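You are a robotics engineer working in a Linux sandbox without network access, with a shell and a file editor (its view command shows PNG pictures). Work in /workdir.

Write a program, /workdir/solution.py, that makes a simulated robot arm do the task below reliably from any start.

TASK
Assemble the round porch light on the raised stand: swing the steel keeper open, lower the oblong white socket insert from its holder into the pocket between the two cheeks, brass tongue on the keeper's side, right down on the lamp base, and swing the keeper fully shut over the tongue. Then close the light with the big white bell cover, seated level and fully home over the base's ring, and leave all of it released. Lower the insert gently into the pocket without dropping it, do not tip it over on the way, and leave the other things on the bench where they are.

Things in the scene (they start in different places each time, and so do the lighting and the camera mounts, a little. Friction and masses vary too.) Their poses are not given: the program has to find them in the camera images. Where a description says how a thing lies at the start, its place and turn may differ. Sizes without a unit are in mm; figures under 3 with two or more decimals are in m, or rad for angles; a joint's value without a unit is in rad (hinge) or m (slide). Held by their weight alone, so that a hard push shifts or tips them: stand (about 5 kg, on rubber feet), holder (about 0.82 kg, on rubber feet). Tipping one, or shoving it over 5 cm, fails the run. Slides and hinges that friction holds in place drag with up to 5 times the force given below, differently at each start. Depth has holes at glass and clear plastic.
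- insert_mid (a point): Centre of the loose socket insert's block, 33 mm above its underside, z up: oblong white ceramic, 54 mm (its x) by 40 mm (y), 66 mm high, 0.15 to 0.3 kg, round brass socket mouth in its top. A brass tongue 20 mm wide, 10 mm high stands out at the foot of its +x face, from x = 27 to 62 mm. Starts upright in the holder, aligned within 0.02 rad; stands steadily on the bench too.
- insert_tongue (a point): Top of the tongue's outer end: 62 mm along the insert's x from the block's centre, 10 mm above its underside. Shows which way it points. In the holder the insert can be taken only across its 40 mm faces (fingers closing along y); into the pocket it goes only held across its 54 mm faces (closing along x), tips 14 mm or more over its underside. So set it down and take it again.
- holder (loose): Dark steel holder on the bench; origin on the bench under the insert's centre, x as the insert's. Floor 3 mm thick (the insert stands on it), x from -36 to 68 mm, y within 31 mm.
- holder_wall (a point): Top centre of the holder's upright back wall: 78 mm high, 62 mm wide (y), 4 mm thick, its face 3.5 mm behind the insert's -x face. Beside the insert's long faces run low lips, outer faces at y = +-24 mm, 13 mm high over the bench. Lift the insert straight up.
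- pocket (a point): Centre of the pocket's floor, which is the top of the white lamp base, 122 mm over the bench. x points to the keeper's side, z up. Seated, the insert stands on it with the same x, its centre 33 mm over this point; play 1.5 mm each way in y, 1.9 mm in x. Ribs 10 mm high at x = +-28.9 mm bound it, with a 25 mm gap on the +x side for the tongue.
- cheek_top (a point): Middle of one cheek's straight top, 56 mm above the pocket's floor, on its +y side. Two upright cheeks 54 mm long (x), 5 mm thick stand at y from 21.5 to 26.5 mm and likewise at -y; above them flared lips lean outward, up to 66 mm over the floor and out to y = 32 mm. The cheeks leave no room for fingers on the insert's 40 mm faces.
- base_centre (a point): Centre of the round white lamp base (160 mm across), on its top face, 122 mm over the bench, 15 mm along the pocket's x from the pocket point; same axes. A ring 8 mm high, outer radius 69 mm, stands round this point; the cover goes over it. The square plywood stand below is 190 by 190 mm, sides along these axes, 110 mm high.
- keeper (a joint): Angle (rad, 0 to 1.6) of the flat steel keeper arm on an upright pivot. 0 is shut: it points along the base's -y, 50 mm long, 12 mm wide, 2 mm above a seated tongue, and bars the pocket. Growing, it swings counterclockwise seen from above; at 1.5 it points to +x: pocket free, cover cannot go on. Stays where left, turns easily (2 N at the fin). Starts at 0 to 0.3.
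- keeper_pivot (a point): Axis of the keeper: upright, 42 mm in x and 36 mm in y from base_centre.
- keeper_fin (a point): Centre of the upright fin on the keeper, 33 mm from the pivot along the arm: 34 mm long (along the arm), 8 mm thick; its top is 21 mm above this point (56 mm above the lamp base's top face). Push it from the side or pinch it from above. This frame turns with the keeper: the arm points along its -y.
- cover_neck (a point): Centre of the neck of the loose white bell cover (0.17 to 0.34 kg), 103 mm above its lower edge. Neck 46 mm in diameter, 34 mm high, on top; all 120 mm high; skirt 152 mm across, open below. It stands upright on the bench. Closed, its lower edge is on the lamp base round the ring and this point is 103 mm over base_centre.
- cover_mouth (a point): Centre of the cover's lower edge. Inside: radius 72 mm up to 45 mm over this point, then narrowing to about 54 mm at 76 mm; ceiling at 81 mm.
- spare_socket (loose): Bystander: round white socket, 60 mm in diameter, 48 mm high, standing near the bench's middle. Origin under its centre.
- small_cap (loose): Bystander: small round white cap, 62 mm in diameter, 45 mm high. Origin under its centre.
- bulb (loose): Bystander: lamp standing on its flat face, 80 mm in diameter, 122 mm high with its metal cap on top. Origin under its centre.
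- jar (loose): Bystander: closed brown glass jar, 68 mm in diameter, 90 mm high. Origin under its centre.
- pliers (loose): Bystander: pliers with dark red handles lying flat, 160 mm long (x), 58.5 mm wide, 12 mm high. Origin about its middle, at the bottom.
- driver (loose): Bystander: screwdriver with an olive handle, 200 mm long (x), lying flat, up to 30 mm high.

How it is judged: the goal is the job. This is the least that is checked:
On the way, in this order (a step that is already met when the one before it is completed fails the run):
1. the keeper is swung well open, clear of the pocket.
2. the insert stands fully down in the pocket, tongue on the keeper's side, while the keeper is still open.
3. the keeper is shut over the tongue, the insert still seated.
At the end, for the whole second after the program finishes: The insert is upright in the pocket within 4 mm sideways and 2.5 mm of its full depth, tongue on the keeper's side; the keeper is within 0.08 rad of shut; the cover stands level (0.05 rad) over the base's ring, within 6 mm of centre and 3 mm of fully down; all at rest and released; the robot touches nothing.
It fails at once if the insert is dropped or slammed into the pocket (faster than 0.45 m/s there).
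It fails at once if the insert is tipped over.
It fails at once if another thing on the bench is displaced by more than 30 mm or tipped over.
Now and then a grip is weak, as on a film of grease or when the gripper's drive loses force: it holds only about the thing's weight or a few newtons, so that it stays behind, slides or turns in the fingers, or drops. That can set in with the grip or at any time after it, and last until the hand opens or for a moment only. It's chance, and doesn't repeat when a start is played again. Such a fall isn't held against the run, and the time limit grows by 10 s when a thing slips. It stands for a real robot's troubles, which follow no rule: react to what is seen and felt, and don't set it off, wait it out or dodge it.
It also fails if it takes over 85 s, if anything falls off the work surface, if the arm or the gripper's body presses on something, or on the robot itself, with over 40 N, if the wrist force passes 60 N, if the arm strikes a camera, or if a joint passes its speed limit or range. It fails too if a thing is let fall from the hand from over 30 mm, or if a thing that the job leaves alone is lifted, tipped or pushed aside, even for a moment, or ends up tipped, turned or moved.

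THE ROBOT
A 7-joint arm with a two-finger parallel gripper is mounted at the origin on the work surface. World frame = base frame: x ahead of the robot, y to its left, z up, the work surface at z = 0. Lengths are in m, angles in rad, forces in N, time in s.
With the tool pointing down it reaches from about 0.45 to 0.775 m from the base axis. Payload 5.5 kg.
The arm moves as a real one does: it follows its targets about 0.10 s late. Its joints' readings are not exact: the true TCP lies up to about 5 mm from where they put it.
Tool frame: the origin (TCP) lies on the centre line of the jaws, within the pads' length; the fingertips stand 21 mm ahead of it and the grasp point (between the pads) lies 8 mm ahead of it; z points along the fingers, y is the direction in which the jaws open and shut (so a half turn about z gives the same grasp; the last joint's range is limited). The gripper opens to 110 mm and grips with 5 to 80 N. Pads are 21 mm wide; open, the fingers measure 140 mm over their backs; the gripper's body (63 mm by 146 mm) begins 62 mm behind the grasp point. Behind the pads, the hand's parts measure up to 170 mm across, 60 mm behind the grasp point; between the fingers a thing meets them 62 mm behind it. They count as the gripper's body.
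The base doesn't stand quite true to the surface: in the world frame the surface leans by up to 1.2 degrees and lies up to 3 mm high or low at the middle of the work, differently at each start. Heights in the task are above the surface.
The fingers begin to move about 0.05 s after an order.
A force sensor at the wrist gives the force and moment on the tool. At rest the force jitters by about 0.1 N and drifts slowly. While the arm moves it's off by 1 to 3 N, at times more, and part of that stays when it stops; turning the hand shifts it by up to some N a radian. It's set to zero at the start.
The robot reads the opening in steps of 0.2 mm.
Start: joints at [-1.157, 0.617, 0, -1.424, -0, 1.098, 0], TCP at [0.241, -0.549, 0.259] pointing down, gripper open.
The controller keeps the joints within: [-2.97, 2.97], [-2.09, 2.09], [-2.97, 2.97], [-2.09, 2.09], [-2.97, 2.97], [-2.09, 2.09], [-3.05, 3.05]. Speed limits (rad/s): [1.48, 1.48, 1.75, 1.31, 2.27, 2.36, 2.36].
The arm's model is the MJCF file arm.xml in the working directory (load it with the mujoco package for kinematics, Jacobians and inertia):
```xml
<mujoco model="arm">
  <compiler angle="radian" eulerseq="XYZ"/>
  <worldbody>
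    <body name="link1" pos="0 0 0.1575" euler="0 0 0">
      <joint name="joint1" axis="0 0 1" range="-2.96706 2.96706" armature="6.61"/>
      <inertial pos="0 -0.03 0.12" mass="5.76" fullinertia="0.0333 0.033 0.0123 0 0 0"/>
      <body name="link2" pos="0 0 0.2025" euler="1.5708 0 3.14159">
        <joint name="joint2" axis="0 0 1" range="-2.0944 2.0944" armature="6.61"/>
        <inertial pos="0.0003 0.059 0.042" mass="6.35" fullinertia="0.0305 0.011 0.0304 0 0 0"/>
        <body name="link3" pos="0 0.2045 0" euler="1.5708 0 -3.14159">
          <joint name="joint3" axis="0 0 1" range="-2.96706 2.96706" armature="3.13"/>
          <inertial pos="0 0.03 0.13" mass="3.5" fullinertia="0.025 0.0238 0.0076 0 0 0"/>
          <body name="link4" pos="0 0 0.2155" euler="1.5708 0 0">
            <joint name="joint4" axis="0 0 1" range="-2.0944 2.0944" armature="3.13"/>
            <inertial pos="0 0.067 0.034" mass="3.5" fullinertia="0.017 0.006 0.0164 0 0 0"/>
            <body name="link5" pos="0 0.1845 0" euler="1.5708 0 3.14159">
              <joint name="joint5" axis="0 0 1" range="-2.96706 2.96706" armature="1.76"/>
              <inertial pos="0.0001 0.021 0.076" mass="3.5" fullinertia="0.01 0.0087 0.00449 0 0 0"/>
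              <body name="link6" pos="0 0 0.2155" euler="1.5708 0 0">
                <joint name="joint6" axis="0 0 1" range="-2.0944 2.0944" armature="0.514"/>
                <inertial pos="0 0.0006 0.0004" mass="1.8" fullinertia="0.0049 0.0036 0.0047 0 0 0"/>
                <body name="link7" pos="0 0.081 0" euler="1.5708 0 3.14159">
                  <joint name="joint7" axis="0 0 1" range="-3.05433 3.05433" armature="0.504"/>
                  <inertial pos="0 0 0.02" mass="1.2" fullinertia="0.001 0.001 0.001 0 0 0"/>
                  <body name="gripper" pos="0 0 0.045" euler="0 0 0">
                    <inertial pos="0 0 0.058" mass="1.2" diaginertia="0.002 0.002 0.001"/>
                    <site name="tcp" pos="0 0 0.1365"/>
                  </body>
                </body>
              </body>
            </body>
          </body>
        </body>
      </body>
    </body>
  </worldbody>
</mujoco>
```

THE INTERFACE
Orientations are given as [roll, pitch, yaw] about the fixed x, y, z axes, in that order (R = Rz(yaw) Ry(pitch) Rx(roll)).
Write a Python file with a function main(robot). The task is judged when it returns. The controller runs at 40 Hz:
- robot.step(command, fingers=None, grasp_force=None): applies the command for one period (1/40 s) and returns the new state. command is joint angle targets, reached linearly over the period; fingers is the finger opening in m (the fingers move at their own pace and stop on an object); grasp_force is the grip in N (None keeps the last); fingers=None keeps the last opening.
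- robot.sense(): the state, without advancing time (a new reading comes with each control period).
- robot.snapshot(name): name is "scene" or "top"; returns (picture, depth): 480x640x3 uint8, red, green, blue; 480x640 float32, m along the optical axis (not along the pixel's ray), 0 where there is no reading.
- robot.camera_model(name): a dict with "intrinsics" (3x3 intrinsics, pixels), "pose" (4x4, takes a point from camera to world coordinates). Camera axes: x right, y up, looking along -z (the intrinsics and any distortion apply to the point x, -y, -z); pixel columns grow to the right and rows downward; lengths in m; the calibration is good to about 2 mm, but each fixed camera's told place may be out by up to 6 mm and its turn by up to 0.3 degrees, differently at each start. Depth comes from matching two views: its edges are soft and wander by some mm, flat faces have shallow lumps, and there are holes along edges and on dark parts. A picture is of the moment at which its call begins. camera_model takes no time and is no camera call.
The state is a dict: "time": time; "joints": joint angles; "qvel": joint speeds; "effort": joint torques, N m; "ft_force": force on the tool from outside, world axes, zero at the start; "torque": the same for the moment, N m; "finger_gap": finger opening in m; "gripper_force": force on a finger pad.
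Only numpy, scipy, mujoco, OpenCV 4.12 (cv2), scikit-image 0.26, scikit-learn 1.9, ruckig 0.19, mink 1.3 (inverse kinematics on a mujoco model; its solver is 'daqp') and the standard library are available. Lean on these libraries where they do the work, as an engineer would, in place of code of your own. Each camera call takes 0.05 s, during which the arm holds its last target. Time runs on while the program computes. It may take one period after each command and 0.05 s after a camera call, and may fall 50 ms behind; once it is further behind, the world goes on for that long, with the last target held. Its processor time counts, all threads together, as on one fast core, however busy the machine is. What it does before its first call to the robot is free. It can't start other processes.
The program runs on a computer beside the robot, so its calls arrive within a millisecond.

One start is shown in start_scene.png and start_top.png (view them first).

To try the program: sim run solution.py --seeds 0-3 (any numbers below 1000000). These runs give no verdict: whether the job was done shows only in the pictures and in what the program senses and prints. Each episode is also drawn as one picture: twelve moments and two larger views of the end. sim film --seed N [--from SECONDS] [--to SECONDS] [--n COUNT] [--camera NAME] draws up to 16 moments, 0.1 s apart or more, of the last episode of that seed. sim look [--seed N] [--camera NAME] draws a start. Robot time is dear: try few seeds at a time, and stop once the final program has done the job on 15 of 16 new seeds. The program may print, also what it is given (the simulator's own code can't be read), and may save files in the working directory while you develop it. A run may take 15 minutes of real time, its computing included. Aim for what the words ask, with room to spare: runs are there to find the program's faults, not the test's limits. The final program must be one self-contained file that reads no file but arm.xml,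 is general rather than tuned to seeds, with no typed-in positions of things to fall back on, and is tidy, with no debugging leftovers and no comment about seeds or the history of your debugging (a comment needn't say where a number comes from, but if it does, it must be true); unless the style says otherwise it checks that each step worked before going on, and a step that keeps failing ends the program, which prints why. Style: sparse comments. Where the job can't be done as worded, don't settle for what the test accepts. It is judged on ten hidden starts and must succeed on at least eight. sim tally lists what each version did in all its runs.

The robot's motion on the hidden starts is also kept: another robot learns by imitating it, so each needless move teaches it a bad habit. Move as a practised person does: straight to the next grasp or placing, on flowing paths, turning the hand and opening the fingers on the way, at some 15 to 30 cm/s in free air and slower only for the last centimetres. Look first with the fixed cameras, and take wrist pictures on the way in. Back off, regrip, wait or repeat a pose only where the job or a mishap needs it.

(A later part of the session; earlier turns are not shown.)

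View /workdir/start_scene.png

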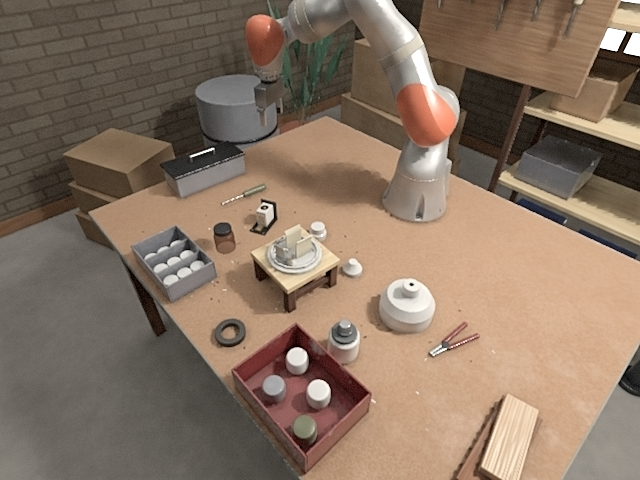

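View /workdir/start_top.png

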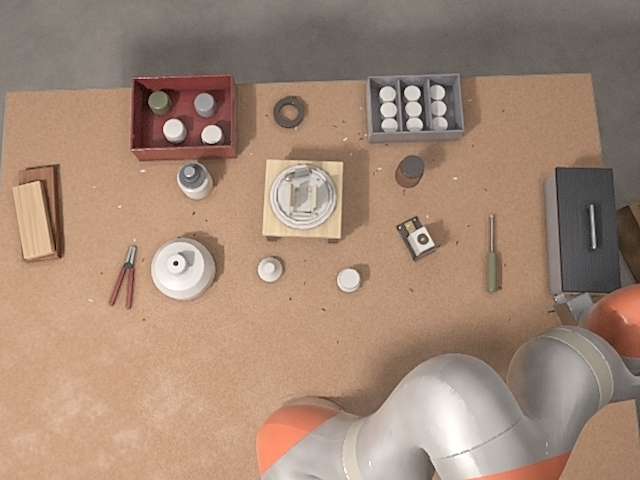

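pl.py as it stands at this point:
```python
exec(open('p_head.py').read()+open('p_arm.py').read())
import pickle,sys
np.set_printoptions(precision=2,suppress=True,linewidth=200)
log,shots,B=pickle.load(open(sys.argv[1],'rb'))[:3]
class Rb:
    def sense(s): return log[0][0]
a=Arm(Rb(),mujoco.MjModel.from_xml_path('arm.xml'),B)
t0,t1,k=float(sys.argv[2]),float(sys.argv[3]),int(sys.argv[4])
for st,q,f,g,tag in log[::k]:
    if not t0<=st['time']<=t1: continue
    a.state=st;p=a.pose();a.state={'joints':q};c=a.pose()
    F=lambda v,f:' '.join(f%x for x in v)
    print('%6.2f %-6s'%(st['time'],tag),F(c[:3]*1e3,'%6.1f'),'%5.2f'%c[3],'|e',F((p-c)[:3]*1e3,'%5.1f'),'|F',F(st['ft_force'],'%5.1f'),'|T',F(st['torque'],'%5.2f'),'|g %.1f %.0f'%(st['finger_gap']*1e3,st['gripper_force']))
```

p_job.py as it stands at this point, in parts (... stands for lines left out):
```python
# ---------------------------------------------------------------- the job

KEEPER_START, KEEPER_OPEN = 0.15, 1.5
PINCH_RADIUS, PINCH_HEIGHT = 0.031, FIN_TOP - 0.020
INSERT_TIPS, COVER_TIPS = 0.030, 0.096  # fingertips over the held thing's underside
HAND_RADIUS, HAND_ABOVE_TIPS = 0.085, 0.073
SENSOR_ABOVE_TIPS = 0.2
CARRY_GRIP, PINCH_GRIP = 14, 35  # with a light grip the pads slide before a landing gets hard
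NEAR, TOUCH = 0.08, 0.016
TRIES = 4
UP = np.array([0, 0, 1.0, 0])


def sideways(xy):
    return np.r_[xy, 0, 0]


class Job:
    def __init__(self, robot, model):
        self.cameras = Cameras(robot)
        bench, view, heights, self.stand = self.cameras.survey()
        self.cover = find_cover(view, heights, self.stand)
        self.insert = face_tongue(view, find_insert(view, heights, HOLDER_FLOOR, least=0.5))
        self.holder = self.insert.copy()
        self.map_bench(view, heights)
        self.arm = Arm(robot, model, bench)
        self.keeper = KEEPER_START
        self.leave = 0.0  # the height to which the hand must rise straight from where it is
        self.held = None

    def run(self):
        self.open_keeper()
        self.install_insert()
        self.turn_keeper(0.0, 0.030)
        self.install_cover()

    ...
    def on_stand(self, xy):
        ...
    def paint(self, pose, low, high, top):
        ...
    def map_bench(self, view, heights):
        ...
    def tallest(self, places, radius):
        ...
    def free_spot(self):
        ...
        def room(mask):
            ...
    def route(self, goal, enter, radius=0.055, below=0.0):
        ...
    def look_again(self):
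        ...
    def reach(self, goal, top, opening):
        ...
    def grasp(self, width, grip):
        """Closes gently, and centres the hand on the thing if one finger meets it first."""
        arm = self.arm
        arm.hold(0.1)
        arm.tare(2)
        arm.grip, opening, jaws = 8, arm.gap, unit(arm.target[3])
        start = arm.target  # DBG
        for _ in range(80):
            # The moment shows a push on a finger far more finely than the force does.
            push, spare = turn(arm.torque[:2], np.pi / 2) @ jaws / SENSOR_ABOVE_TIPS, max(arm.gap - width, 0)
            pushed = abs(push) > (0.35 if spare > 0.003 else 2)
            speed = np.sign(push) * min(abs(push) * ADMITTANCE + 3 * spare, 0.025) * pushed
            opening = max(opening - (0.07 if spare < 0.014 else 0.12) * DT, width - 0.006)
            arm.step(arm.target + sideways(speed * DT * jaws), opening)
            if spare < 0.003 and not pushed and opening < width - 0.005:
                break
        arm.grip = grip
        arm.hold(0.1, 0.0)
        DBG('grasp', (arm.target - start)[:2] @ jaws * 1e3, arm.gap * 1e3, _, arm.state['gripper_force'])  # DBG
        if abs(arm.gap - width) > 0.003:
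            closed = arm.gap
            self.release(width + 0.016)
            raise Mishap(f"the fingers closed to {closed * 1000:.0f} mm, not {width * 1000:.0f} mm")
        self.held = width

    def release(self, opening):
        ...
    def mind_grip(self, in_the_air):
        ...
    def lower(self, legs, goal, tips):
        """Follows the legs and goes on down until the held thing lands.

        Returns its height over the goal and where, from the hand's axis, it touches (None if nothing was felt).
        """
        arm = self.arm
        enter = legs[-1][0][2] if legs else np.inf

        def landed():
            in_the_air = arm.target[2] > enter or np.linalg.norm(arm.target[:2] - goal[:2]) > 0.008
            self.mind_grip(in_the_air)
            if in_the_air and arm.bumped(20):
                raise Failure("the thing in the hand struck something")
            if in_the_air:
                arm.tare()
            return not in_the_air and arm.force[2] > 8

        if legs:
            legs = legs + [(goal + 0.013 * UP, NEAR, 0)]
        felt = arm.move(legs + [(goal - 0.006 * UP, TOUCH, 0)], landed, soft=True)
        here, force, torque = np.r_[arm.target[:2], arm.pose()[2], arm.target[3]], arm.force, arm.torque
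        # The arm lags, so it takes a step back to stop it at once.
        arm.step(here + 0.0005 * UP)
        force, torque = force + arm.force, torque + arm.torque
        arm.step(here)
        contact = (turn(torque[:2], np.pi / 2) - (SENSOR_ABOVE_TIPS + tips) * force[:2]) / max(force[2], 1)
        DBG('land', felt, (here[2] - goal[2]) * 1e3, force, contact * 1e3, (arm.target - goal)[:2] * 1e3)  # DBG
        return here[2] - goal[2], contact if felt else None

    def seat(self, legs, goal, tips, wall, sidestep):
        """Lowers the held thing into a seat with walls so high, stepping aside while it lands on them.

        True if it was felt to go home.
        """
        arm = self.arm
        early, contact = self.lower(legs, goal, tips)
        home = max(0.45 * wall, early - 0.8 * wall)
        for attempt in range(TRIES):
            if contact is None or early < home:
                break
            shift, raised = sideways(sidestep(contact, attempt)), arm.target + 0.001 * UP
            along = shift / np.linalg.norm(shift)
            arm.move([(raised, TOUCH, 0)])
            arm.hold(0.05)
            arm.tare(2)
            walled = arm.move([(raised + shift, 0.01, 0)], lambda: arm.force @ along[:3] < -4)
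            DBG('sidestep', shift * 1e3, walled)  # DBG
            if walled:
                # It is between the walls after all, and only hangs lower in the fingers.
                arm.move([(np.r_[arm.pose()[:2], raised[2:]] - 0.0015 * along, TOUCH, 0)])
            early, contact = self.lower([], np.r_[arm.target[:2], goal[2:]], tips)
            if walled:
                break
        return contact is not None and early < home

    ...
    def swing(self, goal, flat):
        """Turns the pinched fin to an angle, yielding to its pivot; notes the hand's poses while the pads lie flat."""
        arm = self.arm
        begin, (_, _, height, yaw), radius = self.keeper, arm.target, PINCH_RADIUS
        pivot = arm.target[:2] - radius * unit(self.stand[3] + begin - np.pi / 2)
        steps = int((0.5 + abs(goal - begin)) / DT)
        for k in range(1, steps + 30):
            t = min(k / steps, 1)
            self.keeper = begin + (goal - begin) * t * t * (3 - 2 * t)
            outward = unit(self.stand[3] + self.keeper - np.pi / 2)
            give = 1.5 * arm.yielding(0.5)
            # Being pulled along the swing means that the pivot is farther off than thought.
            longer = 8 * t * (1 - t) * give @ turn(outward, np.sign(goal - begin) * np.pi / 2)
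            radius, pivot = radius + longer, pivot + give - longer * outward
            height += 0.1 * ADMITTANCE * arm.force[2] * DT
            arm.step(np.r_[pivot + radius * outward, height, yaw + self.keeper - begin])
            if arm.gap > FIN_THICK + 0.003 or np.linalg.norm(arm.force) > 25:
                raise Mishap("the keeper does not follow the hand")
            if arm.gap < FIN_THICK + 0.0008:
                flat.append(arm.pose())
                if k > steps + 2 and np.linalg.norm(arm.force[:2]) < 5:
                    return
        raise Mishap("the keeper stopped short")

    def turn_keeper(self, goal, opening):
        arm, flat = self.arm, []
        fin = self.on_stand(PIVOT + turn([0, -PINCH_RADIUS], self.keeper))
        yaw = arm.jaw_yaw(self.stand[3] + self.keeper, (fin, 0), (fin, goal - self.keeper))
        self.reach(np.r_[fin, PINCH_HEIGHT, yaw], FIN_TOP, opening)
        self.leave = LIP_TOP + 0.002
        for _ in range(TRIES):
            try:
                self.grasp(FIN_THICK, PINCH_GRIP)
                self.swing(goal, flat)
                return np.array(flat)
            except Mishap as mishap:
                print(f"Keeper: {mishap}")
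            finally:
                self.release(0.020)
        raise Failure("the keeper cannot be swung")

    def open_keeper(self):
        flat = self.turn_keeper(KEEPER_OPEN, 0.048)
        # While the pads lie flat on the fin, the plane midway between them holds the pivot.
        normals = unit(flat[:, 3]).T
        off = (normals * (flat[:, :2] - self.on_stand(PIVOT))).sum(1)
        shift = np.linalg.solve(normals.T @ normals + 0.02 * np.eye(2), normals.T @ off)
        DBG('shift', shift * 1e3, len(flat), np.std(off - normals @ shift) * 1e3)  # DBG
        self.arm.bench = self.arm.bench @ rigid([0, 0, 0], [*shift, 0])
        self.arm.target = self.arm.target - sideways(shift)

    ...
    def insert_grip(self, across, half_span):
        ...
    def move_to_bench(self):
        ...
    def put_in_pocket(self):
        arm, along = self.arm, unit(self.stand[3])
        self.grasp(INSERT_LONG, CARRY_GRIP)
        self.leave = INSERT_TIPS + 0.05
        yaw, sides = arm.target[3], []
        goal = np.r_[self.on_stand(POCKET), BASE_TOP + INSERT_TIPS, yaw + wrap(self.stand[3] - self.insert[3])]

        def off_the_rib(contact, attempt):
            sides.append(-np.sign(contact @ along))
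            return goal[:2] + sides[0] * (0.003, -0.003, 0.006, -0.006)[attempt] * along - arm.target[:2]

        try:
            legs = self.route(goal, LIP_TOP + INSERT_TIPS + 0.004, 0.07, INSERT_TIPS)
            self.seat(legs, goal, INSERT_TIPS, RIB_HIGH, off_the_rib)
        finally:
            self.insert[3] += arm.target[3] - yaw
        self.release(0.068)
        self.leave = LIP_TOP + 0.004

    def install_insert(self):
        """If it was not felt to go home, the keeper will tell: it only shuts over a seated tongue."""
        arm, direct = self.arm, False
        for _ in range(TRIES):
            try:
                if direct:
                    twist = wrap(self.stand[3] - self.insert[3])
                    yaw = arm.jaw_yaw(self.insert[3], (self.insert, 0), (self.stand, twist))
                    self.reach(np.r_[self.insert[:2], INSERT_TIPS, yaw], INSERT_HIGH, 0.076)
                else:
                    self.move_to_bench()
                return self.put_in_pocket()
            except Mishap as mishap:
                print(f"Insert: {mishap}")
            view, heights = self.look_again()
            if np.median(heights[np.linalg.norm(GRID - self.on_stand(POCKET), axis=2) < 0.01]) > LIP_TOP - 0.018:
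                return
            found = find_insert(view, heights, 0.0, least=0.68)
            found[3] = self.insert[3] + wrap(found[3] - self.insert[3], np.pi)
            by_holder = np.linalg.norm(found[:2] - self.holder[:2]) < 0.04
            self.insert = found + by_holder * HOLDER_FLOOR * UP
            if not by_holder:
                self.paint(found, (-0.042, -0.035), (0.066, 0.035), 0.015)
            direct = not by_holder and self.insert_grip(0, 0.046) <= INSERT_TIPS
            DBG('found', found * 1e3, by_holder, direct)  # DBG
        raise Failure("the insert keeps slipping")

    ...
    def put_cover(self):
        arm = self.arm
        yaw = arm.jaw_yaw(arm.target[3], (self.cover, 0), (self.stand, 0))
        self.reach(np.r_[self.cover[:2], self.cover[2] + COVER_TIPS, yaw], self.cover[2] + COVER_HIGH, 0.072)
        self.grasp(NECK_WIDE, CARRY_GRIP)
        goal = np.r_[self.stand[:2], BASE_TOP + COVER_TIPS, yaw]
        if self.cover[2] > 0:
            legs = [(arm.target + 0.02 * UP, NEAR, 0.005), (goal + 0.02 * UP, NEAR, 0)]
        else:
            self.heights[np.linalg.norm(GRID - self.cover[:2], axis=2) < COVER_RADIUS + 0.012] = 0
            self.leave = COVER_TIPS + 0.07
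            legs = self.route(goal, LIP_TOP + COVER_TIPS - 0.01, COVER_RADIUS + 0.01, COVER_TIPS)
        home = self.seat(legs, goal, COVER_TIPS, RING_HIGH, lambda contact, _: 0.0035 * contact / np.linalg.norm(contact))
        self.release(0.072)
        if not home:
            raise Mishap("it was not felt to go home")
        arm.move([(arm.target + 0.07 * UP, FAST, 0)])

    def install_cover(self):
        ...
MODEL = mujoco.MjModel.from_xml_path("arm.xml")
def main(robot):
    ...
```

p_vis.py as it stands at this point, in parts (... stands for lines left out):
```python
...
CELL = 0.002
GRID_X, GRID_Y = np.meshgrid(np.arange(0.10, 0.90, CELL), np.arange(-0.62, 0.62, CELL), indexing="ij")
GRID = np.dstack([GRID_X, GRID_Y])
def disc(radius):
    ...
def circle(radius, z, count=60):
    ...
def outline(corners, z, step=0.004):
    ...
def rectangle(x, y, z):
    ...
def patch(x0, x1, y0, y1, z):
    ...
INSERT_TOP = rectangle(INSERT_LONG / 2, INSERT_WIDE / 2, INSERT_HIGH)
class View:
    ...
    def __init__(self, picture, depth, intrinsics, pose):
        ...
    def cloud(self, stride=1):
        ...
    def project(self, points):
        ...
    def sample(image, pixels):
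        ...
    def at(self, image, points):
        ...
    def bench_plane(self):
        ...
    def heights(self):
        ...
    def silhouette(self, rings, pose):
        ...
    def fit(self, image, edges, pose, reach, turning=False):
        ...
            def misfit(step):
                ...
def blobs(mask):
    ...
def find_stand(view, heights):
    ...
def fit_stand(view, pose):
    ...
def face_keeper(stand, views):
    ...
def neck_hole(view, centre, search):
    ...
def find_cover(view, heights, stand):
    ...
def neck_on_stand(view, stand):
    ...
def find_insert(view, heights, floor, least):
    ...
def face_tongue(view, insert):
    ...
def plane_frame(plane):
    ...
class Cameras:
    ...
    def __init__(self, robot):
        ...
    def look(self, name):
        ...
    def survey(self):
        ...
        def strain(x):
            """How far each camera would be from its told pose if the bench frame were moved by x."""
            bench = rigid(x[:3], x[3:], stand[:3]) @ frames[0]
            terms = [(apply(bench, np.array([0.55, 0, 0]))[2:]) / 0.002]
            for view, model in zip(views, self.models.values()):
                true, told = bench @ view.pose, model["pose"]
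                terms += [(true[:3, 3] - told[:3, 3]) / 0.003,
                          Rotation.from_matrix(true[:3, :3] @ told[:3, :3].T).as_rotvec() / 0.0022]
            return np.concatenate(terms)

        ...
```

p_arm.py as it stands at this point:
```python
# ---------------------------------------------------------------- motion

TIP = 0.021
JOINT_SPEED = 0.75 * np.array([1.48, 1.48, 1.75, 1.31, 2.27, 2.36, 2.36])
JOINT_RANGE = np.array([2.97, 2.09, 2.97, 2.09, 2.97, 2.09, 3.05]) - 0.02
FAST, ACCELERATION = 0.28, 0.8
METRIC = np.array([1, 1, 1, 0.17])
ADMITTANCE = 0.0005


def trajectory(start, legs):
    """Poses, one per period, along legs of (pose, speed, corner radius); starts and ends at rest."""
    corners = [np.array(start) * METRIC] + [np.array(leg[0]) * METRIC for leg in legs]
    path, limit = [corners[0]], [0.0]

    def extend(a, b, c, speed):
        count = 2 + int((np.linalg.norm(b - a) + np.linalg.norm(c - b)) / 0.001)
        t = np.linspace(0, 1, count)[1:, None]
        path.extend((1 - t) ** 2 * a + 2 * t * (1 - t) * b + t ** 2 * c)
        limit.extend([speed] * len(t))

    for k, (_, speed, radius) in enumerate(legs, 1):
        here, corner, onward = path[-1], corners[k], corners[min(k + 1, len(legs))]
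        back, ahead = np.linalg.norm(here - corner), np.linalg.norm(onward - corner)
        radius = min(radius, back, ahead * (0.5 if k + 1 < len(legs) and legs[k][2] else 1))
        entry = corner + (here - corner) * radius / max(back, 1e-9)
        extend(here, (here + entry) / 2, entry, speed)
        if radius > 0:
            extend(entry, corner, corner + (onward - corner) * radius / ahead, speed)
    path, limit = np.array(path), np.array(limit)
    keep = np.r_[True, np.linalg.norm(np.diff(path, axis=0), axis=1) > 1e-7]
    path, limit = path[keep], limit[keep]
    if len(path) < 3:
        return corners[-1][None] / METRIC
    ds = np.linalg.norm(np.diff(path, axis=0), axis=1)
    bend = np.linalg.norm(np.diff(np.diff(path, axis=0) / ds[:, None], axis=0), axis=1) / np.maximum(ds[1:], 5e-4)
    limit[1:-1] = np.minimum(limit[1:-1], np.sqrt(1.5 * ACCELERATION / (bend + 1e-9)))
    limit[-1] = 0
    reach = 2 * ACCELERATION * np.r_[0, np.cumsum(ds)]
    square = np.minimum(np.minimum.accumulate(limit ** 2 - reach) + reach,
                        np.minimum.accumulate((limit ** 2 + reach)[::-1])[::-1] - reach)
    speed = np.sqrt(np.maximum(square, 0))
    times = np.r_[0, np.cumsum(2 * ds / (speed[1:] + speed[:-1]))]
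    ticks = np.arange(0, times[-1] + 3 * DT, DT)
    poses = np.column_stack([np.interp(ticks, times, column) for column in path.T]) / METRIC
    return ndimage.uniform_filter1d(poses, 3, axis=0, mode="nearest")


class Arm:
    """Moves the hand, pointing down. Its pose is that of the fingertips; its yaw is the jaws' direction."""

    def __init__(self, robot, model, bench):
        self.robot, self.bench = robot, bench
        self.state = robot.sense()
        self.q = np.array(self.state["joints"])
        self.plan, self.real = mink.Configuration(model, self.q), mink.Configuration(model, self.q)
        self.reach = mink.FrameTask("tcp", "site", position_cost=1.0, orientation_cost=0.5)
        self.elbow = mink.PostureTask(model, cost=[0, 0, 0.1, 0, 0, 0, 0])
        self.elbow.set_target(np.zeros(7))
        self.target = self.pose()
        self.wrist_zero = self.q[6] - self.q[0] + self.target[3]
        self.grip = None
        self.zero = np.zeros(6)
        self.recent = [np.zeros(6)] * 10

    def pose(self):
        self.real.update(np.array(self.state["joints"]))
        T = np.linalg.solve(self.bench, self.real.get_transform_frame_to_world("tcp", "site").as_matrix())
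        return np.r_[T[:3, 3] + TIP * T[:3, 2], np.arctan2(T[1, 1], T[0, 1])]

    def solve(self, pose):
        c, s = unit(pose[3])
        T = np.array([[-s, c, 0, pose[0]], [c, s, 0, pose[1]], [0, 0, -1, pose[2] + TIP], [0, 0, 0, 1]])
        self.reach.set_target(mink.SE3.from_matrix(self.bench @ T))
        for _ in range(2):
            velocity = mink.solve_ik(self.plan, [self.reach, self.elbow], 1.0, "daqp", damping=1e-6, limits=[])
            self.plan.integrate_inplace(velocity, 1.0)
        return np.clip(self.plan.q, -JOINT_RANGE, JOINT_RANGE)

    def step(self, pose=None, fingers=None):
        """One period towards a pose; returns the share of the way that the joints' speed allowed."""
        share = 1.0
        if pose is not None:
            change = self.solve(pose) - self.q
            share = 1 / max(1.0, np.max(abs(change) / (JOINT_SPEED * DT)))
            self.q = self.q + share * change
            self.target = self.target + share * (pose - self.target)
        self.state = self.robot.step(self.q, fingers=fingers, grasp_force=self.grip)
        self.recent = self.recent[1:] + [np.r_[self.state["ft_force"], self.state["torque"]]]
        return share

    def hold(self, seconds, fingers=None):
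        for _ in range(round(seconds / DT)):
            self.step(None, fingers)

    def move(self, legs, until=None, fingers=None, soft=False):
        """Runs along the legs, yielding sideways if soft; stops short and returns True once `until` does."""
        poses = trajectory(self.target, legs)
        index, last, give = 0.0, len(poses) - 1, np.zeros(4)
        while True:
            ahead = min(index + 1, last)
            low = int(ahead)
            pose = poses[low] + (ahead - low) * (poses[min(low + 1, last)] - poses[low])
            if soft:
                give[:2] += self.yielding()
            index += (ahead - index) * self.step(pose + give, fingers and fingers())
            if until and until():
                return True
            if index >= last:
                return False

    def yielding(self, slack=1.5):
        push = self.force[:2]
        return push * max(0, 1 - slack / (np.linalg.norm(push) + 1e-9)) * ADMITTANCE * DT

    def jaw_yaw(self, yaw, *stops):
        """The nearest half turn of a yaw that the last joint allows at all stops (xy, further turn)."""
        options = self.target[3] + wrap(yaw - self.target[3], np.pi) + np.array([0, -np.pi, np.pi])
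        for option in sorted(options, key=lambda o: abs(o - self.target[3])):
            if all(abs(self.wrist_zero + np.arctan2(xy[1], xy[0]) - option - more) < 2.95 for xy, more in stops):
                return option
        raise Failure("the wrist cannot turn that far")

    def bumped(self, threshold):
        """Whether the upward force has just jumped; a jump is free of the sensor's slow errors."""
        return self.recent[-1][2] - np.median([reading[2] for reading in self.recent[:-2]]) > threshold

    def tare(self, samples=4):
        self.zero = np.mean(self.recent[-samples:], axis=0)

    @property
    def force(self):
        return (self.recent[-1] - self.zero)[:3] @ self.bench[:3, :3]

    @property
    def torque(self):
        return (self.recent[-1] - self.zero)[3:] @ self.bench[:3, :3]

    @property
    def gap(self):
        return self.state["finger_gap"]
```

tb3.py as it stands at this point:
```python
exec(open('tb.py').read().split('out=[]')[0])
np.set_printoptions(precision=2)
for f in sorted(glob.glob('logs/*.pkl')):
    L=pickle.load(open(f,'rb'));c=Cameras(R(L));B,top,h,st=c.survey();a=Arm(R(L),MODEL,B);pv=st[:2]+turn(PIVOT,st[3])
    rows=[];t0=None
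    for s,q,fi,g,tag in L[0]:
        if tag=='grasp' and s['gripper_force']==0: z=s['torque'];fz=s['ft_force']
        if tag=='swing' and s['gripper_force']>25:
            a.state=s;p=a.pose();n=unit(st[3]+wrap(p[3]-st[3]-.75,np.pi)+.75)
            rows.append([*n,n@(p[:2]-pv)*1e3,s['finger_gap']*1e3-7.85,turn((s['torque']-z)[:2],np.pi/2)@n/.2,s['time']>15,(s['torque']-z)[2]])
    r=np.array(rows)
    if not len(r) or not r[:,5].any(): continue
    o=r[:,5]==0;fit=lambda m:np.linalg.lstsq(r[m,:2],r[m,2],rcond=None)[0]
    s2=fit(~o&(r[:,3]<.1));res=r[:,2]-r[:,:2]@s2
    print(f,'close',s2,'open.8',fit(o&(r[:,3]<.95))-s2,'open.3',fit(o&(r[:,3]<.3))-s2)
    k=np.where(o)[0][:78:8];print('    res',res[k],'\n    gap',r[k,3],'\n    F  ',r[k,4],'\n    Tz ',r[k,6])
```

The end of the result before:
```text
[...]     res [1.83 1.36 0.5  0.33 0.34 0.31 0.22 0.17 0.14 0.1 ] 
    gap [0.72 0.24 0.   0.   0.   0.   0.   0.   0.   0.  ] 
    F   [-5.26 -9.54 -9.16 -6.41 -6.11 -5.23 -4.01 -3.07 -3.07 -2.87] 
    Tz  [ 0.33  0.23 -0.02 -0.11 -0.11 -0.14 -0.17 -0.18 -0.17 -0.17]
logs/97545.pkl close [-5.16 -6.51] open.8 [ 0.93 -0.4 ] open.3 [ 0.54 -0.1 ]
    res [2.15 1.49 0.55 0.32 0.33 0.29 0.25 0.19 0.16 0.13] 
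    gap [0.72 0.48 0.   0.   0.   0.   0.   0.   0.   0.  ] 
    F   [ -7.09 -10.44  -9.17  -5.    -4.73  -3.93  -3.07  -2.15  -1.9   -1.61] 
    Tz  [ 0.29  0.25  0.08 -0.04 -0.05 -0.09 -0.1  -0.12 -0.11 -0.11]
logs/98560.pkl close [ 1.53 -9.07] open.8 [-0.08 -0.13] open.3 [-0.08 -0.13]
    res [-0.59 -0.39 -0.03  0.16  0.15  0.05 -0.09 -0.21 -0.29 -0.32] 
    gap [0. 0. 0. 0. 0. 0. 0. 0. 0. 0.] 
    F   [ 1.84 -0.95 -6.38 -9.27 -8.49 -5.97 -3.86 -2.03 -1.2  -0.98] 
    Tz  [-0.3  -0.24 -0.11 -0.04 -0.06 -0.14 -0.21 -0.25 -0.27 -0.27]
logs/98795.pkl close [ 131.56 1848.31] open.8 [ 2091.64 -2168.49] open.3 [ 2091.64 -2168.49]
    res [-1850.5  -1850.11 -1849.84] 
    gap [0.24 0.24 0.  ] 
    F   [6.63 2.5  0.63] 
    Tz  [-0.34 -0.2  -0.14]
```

```bash
cd /workdir; python - <<'E'
s=open('p_job.py').read()
def rep(a,b):
    global s
    assert a in s,a
    s=s.replace(a,b)
rep("CARRY_GRIP, PINCH_GRIP = 14, 35  # with a light grip the pads slide before a landing gets hard","CARRY_GRIP = 14  # light, so that the pads slide before a landing gets hard\nPINCH_GRIP = (30, 70)")
rep("self.arm = Arm(robot, model, bench)","self.arm = Arm(robot, model, ARM_OFFSET @ bench)")
rep("UP = np.array([0, 0, 1.0, 0])\n","UP = np.array([0, 0, 1.0, 0])\nARM_OFFSET = rigid([0, 0, -0.003], [0, -0.0028, 0])  # this arm's mean offset from its cameras, measured by touch\n")
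rep("""        self.open_keeper()
""","""        self.turn_keeper(KEEPER_OPEN, 0.048)
""")
rep("""        for _ in range(80):
""","""        overtime = 0
        while overtime < 12:
""")
rep("""            if spare < 0.003 and not pushed and opening < width - 0.005:
                break
""","""            overtime += opening < width - 0.005
            if overtime and spare < 0.003 and not pushed:
                break
""")
rep("opening = max(opening - (0.07 if spare < 0.014 else 0.12) * DT, width - 0.006)","opening = max(opening - (0.07 if spare < 0.014 else 0.12) * DT, width - 0.006)")
rep("arm.gap * 1e3, _, arm","arm.gap * 1e3, overtime, arm")
rep("if abs(arm.gap - width) > 0.003:","if abs(arm.gap - width) > 0.004:")
rep("""        here, force, torque = np.r_[arm.target[:2], arm.pose()[2], arm.target[3]], arm.force, arm.torque
""","""        here = np.r_[arm.target[:2], arm.pose()[2], arm.target[3]]
""")
rep("""        force, torque = force + arm.force, torque + arm.torque
""","""        force, torque = np.split(np.mean(arm.recent[-2:], axis=0) - np.median(arm.recent[:5], axis=0), 2)
""")
rep("for attempt in range(TRIES):\n            if contact","for _ in range(TRIES):\n            if contact")
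rep("sidestep(contact, attempt)","sidestep(contact)")
rep("lambda contact, _: 0.0035","lambda contact: 0.0035")
a=s.index("        yaw, sides = ");b=s.index("        finally:",a)
s=s[:a]+'''        yaw = arm.target[3]
        goal = np.r_[self.on_stand(POCKET), BASE_TOP + INSERT_TIPS, yaw + wrap(self.stand[3] - self.insert[3])]
        legs = self.route(goal, LIP_TOP + INSERT_TIPS + 0.004, 0.07, INSERT_TIPS)
        try:
            self.seat(legs, goal, INSERT_TIPS, RIB_HIGH, lambda contact: -np.copysign(0.003, contact @ along) * along)
'''+s[b:]
rep("""            arm.step(np.r_[pivot + radius * outward, height, yaw + self.keeper - begin])
            if arm.gap > FIN_THICK + 0.003 or""","""            arm.grip = np.clip(arm.grip + 0.5 * (11 - np.linalg.norm(arm.force[:2])), *PINCH_GRIP)
            arm.step(np.r_[pivot + radius * outward, height, yaw + self.keeper - begin])
            if arm.gap > FIN_THICK + 0.004 or""")
rep("flat.append(arm.pose())","flat.append(np.r_[arm.pose(), arm.gap])")
rep("self.grasp(FIN_THICK, PINCH_GRIP)","self.grasp(FIN_THICK, PINCH_GRIP[0])")
rep("                return np.array(flat)\n","                return self.calibrate(np.array(flat))\n")
a=s.index("    def open_keeper");b=s.index("        self.arm.bench = ")
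s=s[:a]+'''    def calibrate(self, flat):
        """While the pads lie flat on the fin, the plane midway between them holds the pivot."""
        weight = np.exp((flat[:, 4].min() - flat[:, 4]) / 0.0002)
        normals = unit(flat[:, 3]).T * weight[:, None]
        off = (normals * (flat[:, :2] - self.on_stand(PIVOT))).sum(1)
        shift = np.linalg.solve(normals.T @ normals + 0.2 * np.eye(2), normals.T @ off)
        DBG('shift', shift * 1e3, weight.sum(), np.std(off - normals @ shift) * 1e3)  # DBG
'''+s[b:]
open('p_job.py','w').write(s)
s=open('p_vis.py').read()
rep("""            for view, model in zip(views, self.models.values()):
                true, told = bench @ view.pose, model["pose"]
                terms += [(true[:3, 3] - told[:3, 3]) / 0.003,
                          Rotation.from_matrix(true[:3, :3] @ told[:3, :3].T).as_rotvec() / 0.0022]""","""            for view, model, trust in zip(views, self.models.values(), (1, 0.75)):
                true, told = bench @ view.pose, model["pose"]
                terms += [trust * (true[:3, 3] - told[:3, 3]) / 0.003,
                          trust * Rotation.from_matrix(true[:3, :3] @ told[:3, :3].T).as_rotvec() / 0.0022]""")
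open('p_vis.py','w').write(s)
s=open('p_arm.py').read()
rep("give[:2] += self.yielding()","give[:2] += self.yielding(2.5)");rep("slack=1.5","slack")
open('p_arm.py','w').write(s)
E
sh mk.sh; sim run x.py --seeds 11,14,16,17,18,19 2>&1 | grep -v -e keeper\ \\[ -e tongue -e drawn -e ' cover [0-9]' -e score -e tips
```

```text
seed 11: ran (32.22 s, 0.53 s of it while the program computed)
  peaks (forces smoothed over 0.04 s; joint_speed as a share of its limit): {'wrist_N': 21.09, 'joint_speed': 0.7}
  printed:
    logs/09781.pkl
    4.4 grasp 0.0 9.04 1 29.37
    6.3 shift [3.18 5.12] 51.93 0.14
    9.8 grasp 0.0 39.98 1 13.92
    12.6 land True 0.27 [-7.96 -1.51 25.32] [16.25 -0.67] [-0.  0.]
    14.9 grasp 0.0 54.03 1 14.0
    18.4 land True -0.64 [-6.32  0.64 25.95] [ 3.73 -0.64] [0.05 0.03]
    21.2 grasp 0.0 7.85 1 29.88
    23.3 shift [ 1.47 -0.17] 77.43 0.03
    26.4 grasp 0.0 45.7 1 14.0
    30.1 land True 1.63 [-6.53  0.91 24.41] [31.57 -5.23] [-0.  0.]
    Done: the insert is seated, the keeper shut and the cover on.
seed 14: ran (33.85 s, 0.38 s of it while the program computed)
  peaks (forces smoothed over 0.04 s; joint_speed as a share of its limit): {'wrist_N': 21.84, 'joint_speed': 0.69}
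  printed:
    logs/67426.pkl
    4.8 grasp -3.64 10.0 12 28.36
    6.8 shift [-4.88 -9.72] 44.92 0.07
    10.7 grasp 0.0 39.98 1 13.97
    13.6 land True -0.73 [-4.5   2.53 27.24] [ 7.13 -7.52] [-0.05 -0.02]
    15.9 grasp 0.0 54.03 1 13.99
    19.9 land True -1.14 [-6.74 -0.05 27.59] [ 4.92 -3.64] [-0.  0.]
    22.7 grasp 0.0 7.85 1 29.97
    24.8 shift [-0.5  -0.19] 77.43 0.03
    27.9 grasp 0.17 45.7 2 14.0
    31.7 land True 1.27 [-1.68  5.03 10.18] [ -0.88 -60.47] [0. 0.]
    Done: the insert is seated, the keeper shut and the cover on.
seed 16: ran (34.05 s, 0.47 s of it while the program computed)
  peaks (forces smoothed over 0.04 s; joint_speed as a share of its limit): {'wrist_N': 17.94, 'joint_speed': 0.74}
  printed:
    logs/36426.pkl
    4.5 grasp 0.87 7.85 4 30.0
    6.5 shift [ 0.75 -0.21] 71.43 0.03
    10.2 grasp 0.0 40.22 1 13.88
    13.3 land True -0.85 [-3.62  0.01 24.51] [ 5.46 -0.83] [ 0.01 -0.23]
    15.7 grasp 0.0 54.03 1 13.97
    19.6 land True 0.3 [-4.71  0.59 21.03] [11.89 -4.15] [0. 0.]
    22.4 grasp 0.0 7.85 1 29.99
    24.5 shift [ 0.14 -0.  ] 78.13 0.03
    27.9 grasp 0.0 45.7 1 14.0
    31.9 land True 0.68 [-1.1 -0.1 13.8] [-15.5    2.95] [0. 0.]
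    Done: the insert is seated, the keeper shut and the cover on.
seed 17: ran (33.51 s, 0.38 s of it while the program computed)
  peaks (forces smoothed over 0.04 s; joint_speed as a share of its limit): {'wrist_N': 20.73, 'joint_speed': 0.74}
  printed:
    logs/92246.pkl
    4.5 grasp -0.79 7.85 3 29.82
    6.4 shift [-0.29  3.75] 32.47 0.04
    10.3 grasp 0.0 39.98 1 13.95
    13.0 land True -0.11 [-3.93  3.44 27.17] [ 7.55 -1.74] [0. 0.]
    15.3 grasp 0.0 54.03 1 13.98
    19.3 land True -0.42 [-6.48  0.2  25.56] [4.56 1.6 ] [0. 0.]
    22.0 grasp 0.0 7.85 1 29.97
    24.1 shift [0.44 0.2 ] 77.43 0.03
    27.4 grasp 0.0 45.7 1 14.0
    31.4 land True 0.67 [-0.04  4.36  9.6 ] [-13.44 -50.07] [0. 0.]
    Done: the insert is seated, the keeper shut and the cover on.
seed 18: ran (33.46 s, 0.51 s of it while the program computed)
  peaks (forces smoothed over 0.04 s; joint_speed as a share of its limit): {'wrist_N': 20.33, 'joint_speed': 0.7}
  printed:
    logs/66346.pkl
    4.7 grasp 0.78 10.0 4 28.24
    6.7 shift [-3.97 -1.08] 44.94 0.08
    10.6 grasp 0.0 39.98 1 13.98
    13.2 land True -0.62 [-2.94  1.83 18.15] [10.75 -2.81] [0.   0.03]
    15.6 grasp 0.0 54.03 1 13.99
    19.5 land True -0.58 [-6.92 -0.22 25.54] [8.69 2.39] [0. 0.]
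    22.2 grasp 0.0 7.85 1 29.99
    24.3 shift [-0.06  0.15] 78.13 0.03
    27.5 grasp 0.17 45.7 2 14.0
    31.3 land True 0.95 [ 0.2   5.56 10.06] [-15.03 -63.04] [0.   0.01]
    Done: the insert is seated, the keeper shut and the cover on.
seed 19: ran (32.95 s, 0.55 s of it while the program computed)
  peaks (forces smoothed over 0.04 s; joint_speed as a share of its limit): {'wrist_N': 18.93, 'joint_speed': 0.7}
  printed:
    logs/56850.pkl
    4.5 grasp -0.83 7.85 4 29.76
    6.5 shift [-0.73  6.81] 44.3 0.08
    10.0 grasp 0.0 39.98 1 13.96
    12.6 land True -0.91 [-1.37  1.51 20.93] [ 7.77 -0.98] [0. 0.]
    14.9 grasp 0.0 54.03 1 14.0
    18.9 land True -0.05 [-4.63  0.71 23.58] [ 6.25 -3.04] [-0.  0.]
    21.6 grasp 0.0 7.85 1 29.99
    23.7 shift [-0.01  0.04] 78.13 0.02
    26.9 grasp 0.17 45.7 2 14.0
    30.8 land True 0.46 [-3.97  0.63 20.89] [13.27 -1.41] [0. 0.]
    Done: the insert is seated, the keeper shut and the cover on.
6 run
```

```bash
cd /workdir; sed -i "s#for f in sorted(glob.glob('logs/\*.pkl'))#for f in ['logs/09781.pkl','logs/67426.pkl']#" tb3.py; OMP_NUM_THREADS=1 python tb3.py; python pl.py logs/09781.pkl 4.2 6.6 4; python pl.py logs/09781.pkl 21 23.5 4
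```

```text
logs/09781.pkl close [4.6  0.11] open.8 [-2.06  0.72] open.3 [-1.77  0.46]
    res [-3.5  -2.82 -2.21 -1.77 -1.45 -1.19 -0.67 -0.51 -0.49 -0.49] 
    gap [1.19 0.72 0.24 0.24 0.   0.   0.   0.   0.   0.  ] 
    F   [ 7.31  7.9   7.63  6.6   4.41  5.99  1.46 -0.77 -1.15 -1.22] 
    Tz  [-0.5  -0.55 -0.54 -0.5  -0.43 -0.53 -0.31 -0.23 -0.22 -0.2 ]
logs/67426.pkl close [ -5.13 -14.65] open.8 [1.26 0.03] open.3 [0.75 0.12]
    res [4.35 3.42 2.12 0.97 0.35 0.25 0.23 0.21 0.19 0.16] 
    gap [ 2.15  1.43  0.72  0.24  0.   -0.23 -0.23 -0.23 -0.23 -0.23] 
    F   [ -8.59 -11.82 -12.91  -9.8   -3.13  -1.1   -0.82  -1.01  -1.15  -1.12] 
    Tz  [ 0.28  0.3   0.23  0.12 -0.06 -0.11 -0.12 -0.11 -0.09 -0.08]
  4.25 grasp   653.8  -56.4  158.0 -0.13 |e  -0.0   0.0   0.0 |F  -0.1   0.2   0.2 |T  0.01  0.00 -0.01 |g 10.9 0
  4.35 grasp   653.8  -56.4  158.0 -0.13 |e   0.4  -0.1   0.1 |F   6.9  -0.6  -3.3 |T -0.14 -1.34 -0.48 |g 9.0 29
  4.45 swing   654.4  -56.4  158.0 -0.13 |e  -0.0  -0.0   0.1 |F   7.9  -0.7  -3.8 |T -0.21 -1.56 -0.53 |g 8.8 35
  4.55 swing   655.8  -56.6  158.0 -0.10 |e  -0.6  -0.0   0.1 |F   7.8  -1.8  -3.5 |T -0.38 -1.55 -0.55 |g 8.6 41
  4.65 swing   657.7  -56.8  158.0 -0.05 |e  -1.2  -0.0   0.1 |F   7.7  -2.6  -3.2 |T -0.52 -1.52 -0.55 |g 8.3 47
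  4.75 swing   660.3  -57.0  157.9  0.01 |e  -1.7  -0.1   0.2 |F   7.8  -2.2  -2.7 |T -0.58 -1.50 -0.54 |g 8.3 53
  4.85 swing   663.3  -57.1  157.9  0.09 |e  -2.1  -0.2   0.2 |F   7.9  -2.7  -1.8 |T -0.53 -1.50 -0.54 |g 8.1 60
  4.95 swing   666.8  -56.8  157.9  0.18 |e  -2.5  -0.4   0.2 |F   7.8  -2.5  -1.6 |T -0.41 -1.47 -0.52 |g 8.1 66
  5.05 swing   670.5  -56.2  157.9  0.28 |e  -2.8  -0.7   0.2 |F   6.3  -2.2  -0.2 |T -0.35 -1.27 -0.48 |g 8.1 67
  5.15 swing   674.4  -55.2  157.9  0.38 |e  -2.9  -1.1   0.2 |F   5.4  -1.0   1.2 |T -0.28 -1.09 -0.44 |g 7.9 67
  5.25 swing   678.2  -53.6  157.9  0.49 |e  -3.0  -1.5   0.2 |F   5.1  -1.9   1.6 |T -0.32 -0.96 -0.41 |g 7.9 67
  5.35 swing   681.9  -51.7  157.9  0.60 |e  -2.9  -1.9   0.2 |F   4.5  -1.1   2.3 |T -0.31 -0.82 -0.37 |g 7.9 67
  5.45 swing   685.4  -49.3  157.9  0.71 |e  -2.6  -2.1   0.3 |F   5.9   0.6   2.1 |T  0.05 -1.02 -0.42 |g 7.9 69
  5.55 swing   688.5  -46.6  158.0  0.81 |e  -2.4  -2.4   0.3 |F   4.3   0.3   3.1 |T -0.07 -0.71 -0.35 |g 7.9 69
  5.65 swing   691.1  -43.8  158.0  0.91 |e  -2.1  -2.5   0.3 |F   2.5  -0.5   3.4 |T -0.20 -0.37 -0.28 |g 7.9 69
  5.75 swing   693.1  -41.2  158.0  1.00 |e  -1.6  -2.5   0.2 |F   1.3  -1.7   4.6 |T -0.29 -0.21 -0.24 |g 7.9 69
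  5.85 swing   694.7  -38.7  158.0  1.07 |e  -1.2  -2.3   0.2 |F   1.4  -1.7   4.7 |T -0.31 -0.16 -0.23 |g 7.9 69
  5.95 swing   695.8  -36.7  158.0  1.14 |e  -0.9  -2.0   0.2 |F   1.6  -1.2   4.2 |T -0.30 -0.13 -0.21 |g 7.9 69
  6.05 swing   696.6  -35.1  158.1  1.18 |e  -0.5  -1.6   0.2 |F   1.0  -1.3   4.2 |T -0.31 -0.09 -0.21 |g 7.9 69
  6.15 swing   697.0  -34.2  158.1  1.21 |e  -0.2  -1.0   0.2 |F   1.2  -0.8   4.5 |T -0.30 -0.09 -0.20 |g 7.9 69
  6.25 swing   697.1  -34.0  158.1  1.22 |e   0.0  -0.3   0.2 |F   1.0  -0.8   3.8 |T -0.27 -0.06 -0.19 |g 7.9 69
  6.35 releas  697.1  -34.0  158.1  1.22 |e   0.1  -0.1   0.2 |F   0.4  -0.7   3.6 |T -0.19 -0.02 -0.21 |g 7.9 69
  6.45 releas  697.1  -34.0  158.1  1.22 |e   0.0  -0.0   0.0 |F   0.0  -0.1   0.3 |T  0.01  0.01  0.00 |g 18.1 0
  6.55 reach   697.1  -34.0  160.5  1.22 |e  -0.0  -0.0  -2.2 |F   0.1   0.1  -0.6 |T  0.01  0.00  0.00 |g 19.8 0
 21.05 grasp   690.1  -31.2  158.0 -1.92 |e  -0.0  -0.0  -0.0 |F  -0.2   0.8   0.2 |T  0.00  0.00  0.01 |g 11.7 0
 21.15 grasp   690.1  -31.2  158.0 -1.92 |e   0.0   0.1   0.0 |F   0.6   2.0   0.1 |T  0.17 -0.10 -0.25 |g 7.9 30
 21.25 swing   690.1  -31.3  158.0 -1.93 |e   0.1   0.2   0.0 |F   0.5   2.3   0.0 |T  0.21 -0.11 -0.26 |g 7.9 40
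 21.35 swing   689.9  -31.8  158.0 -1.95 |e   0.2   0.6   0.0 |F   1.2   3.7  -0.2 |T  0.50 -0.23  0.14 |g 7.9 58
 21.45 swing   689.5  -32.8  158.0 -1.99 |e   0.4   1.1   0.0 |F   0.4   2.1   0.3 |T  0.21 -0.08  0.21 |g 7.6 70
 21.55 swing   688.8  -34.4  158.0 -2.05 |e   0.6   1.5  -0.0 |F   0.1   2.1  -0.2 |T  0.22 -0.04  0.21 |g 7.6 70
 21.65 swing   687.7  -36.2  158.0 -2.12 |e   0.9   1.8  -0.0 |F   0.2   2.9  -0.4 |T  0.28 -0.04  0.20 |g 7.6 70
 21.75 swing   686.3  -38.3  158.0 -2.20 |e   1.3   2.0  -0.0 |F   0.3   2.8  -0.2 |T  0.33 -0.09  0.21 |g 7.6 70
 21.85 swing   684.5  -40.4  158.0 -2.30 |e   1.6   2.1  -0.0 |F   0.4   2.3  -0.5 |T  0.36 -0.16  0.20 |g 7.6 70
 21.95 swing   682.4  -42.5  158.0 -2.40 |e   1.9   2.1  -0.1 |F   0.5   3.1  -1.6 |T  0.38 -0.14  0.20 |g 7.6 70
 22.05 swing   679.9  -44.4  158.0 -2.51 |e   2.2   1.9  -0.1 |F   0.9   3.1  -2.6 |T  0.30 -0.15  0.21 |g 7.6 70
 22.15 swing   677.2  -46.1  158.0 -2.62 |e   2.4   1.7  -0.1 |F   1.0   2.1  -2.1 |T  0.24 -0.18  0.22 |g 7.6 70
 22.25 swing   674.3  -47.5  158.0 -2.73 |e   2.6   1.5  -0.1 |F   1.3   1.8  -3.1 |T  0.25 -0.18  0.22 |g 7.6 70
 22.35 swing   671.2  -48.6  157.9 -2.84 |e   2.7   1.1  -0.1 |F   0.7   2.4  -3.3 |T  0.24 -0.15  0.23 |g 7.6 70
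 22.45 swing   668.2  -49.3  157.9 -2.95 |e   2.7   0.8  -0.1 |F   0.9   1.9  -3.6 |T  0.20 -0.12  0.24 |g 7.6 70
 22.55 swing   665.3  -49.7  157.9 -3.05 |e   2.6   0.5  -0.1 |F   0.8   1.7  -3.2 |T  0.19 -0.07  0.25 |g 7.6 70
 22.65 swing   662.5  -49.8  157.9  3.14 |e   2.4   0.2  -0.1 |F   0.1   1.0  -3.2 |T  0.17 -0.02  0.26 |g 7.6 70
 22.75 swing   660.1  -49.6  157.9  3.05 |e   2.1   0.0  -0.1 |F  -0.5   1.4  -3.9 |T  0.20 -0.02  0.27 |g 7.6 70
 22.85 swing   658.0  -49.4  157.9  2.98 |e   1.8  -0.1  -0.1 |F   0.6   1.5  -3.0 |T  0.22 -0.04  0.26 |g 7.6 70
 22.95 swing   656.3  -49.0  157.8  2.92 |e   1.4  -0.1  -0.1 |F   0.5   3.0  -2.7 |T  0.34 -0.05  0.27 |g 7.6 70
 23.05 swing   655.2  -48.6  157.8  2.88 |e   1.0  -0.2  -0.1 |F  -0.2   2.2  -2.5 |T  0.25 -0.11  0.25 |g 7.6 70
 23.15 swing   654.6  -48.4  157.8  2.86 |e   0.5  -0.1  -0.1 |F   0.4   1.6  -2.2 |T  0.14 -0.11  0.24 |g 7.6 70
 23.25 swing   654.6  -48.3  157.8  2.86 |e   0.1   0.0  -0.1 |F   2.4   0.4  -3.0 |T -0.09 -0.50  0.66 |g 7.6 70
 23.35 releas  654.6  -48.3  157.8  2.86 |e   0.1   0.1  -0.0 |F   0.1   1.1   0.3 |T  0.02  0.04 -0.00 |g 10.7 0
 23.45 releas  654.6  -48.3  157.8  2.86 |e   0.0   0.0  -0.0 |F   0.4   0.6   0.1 |T  0.00  0.00 -0.00 |g 18.8 0
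```

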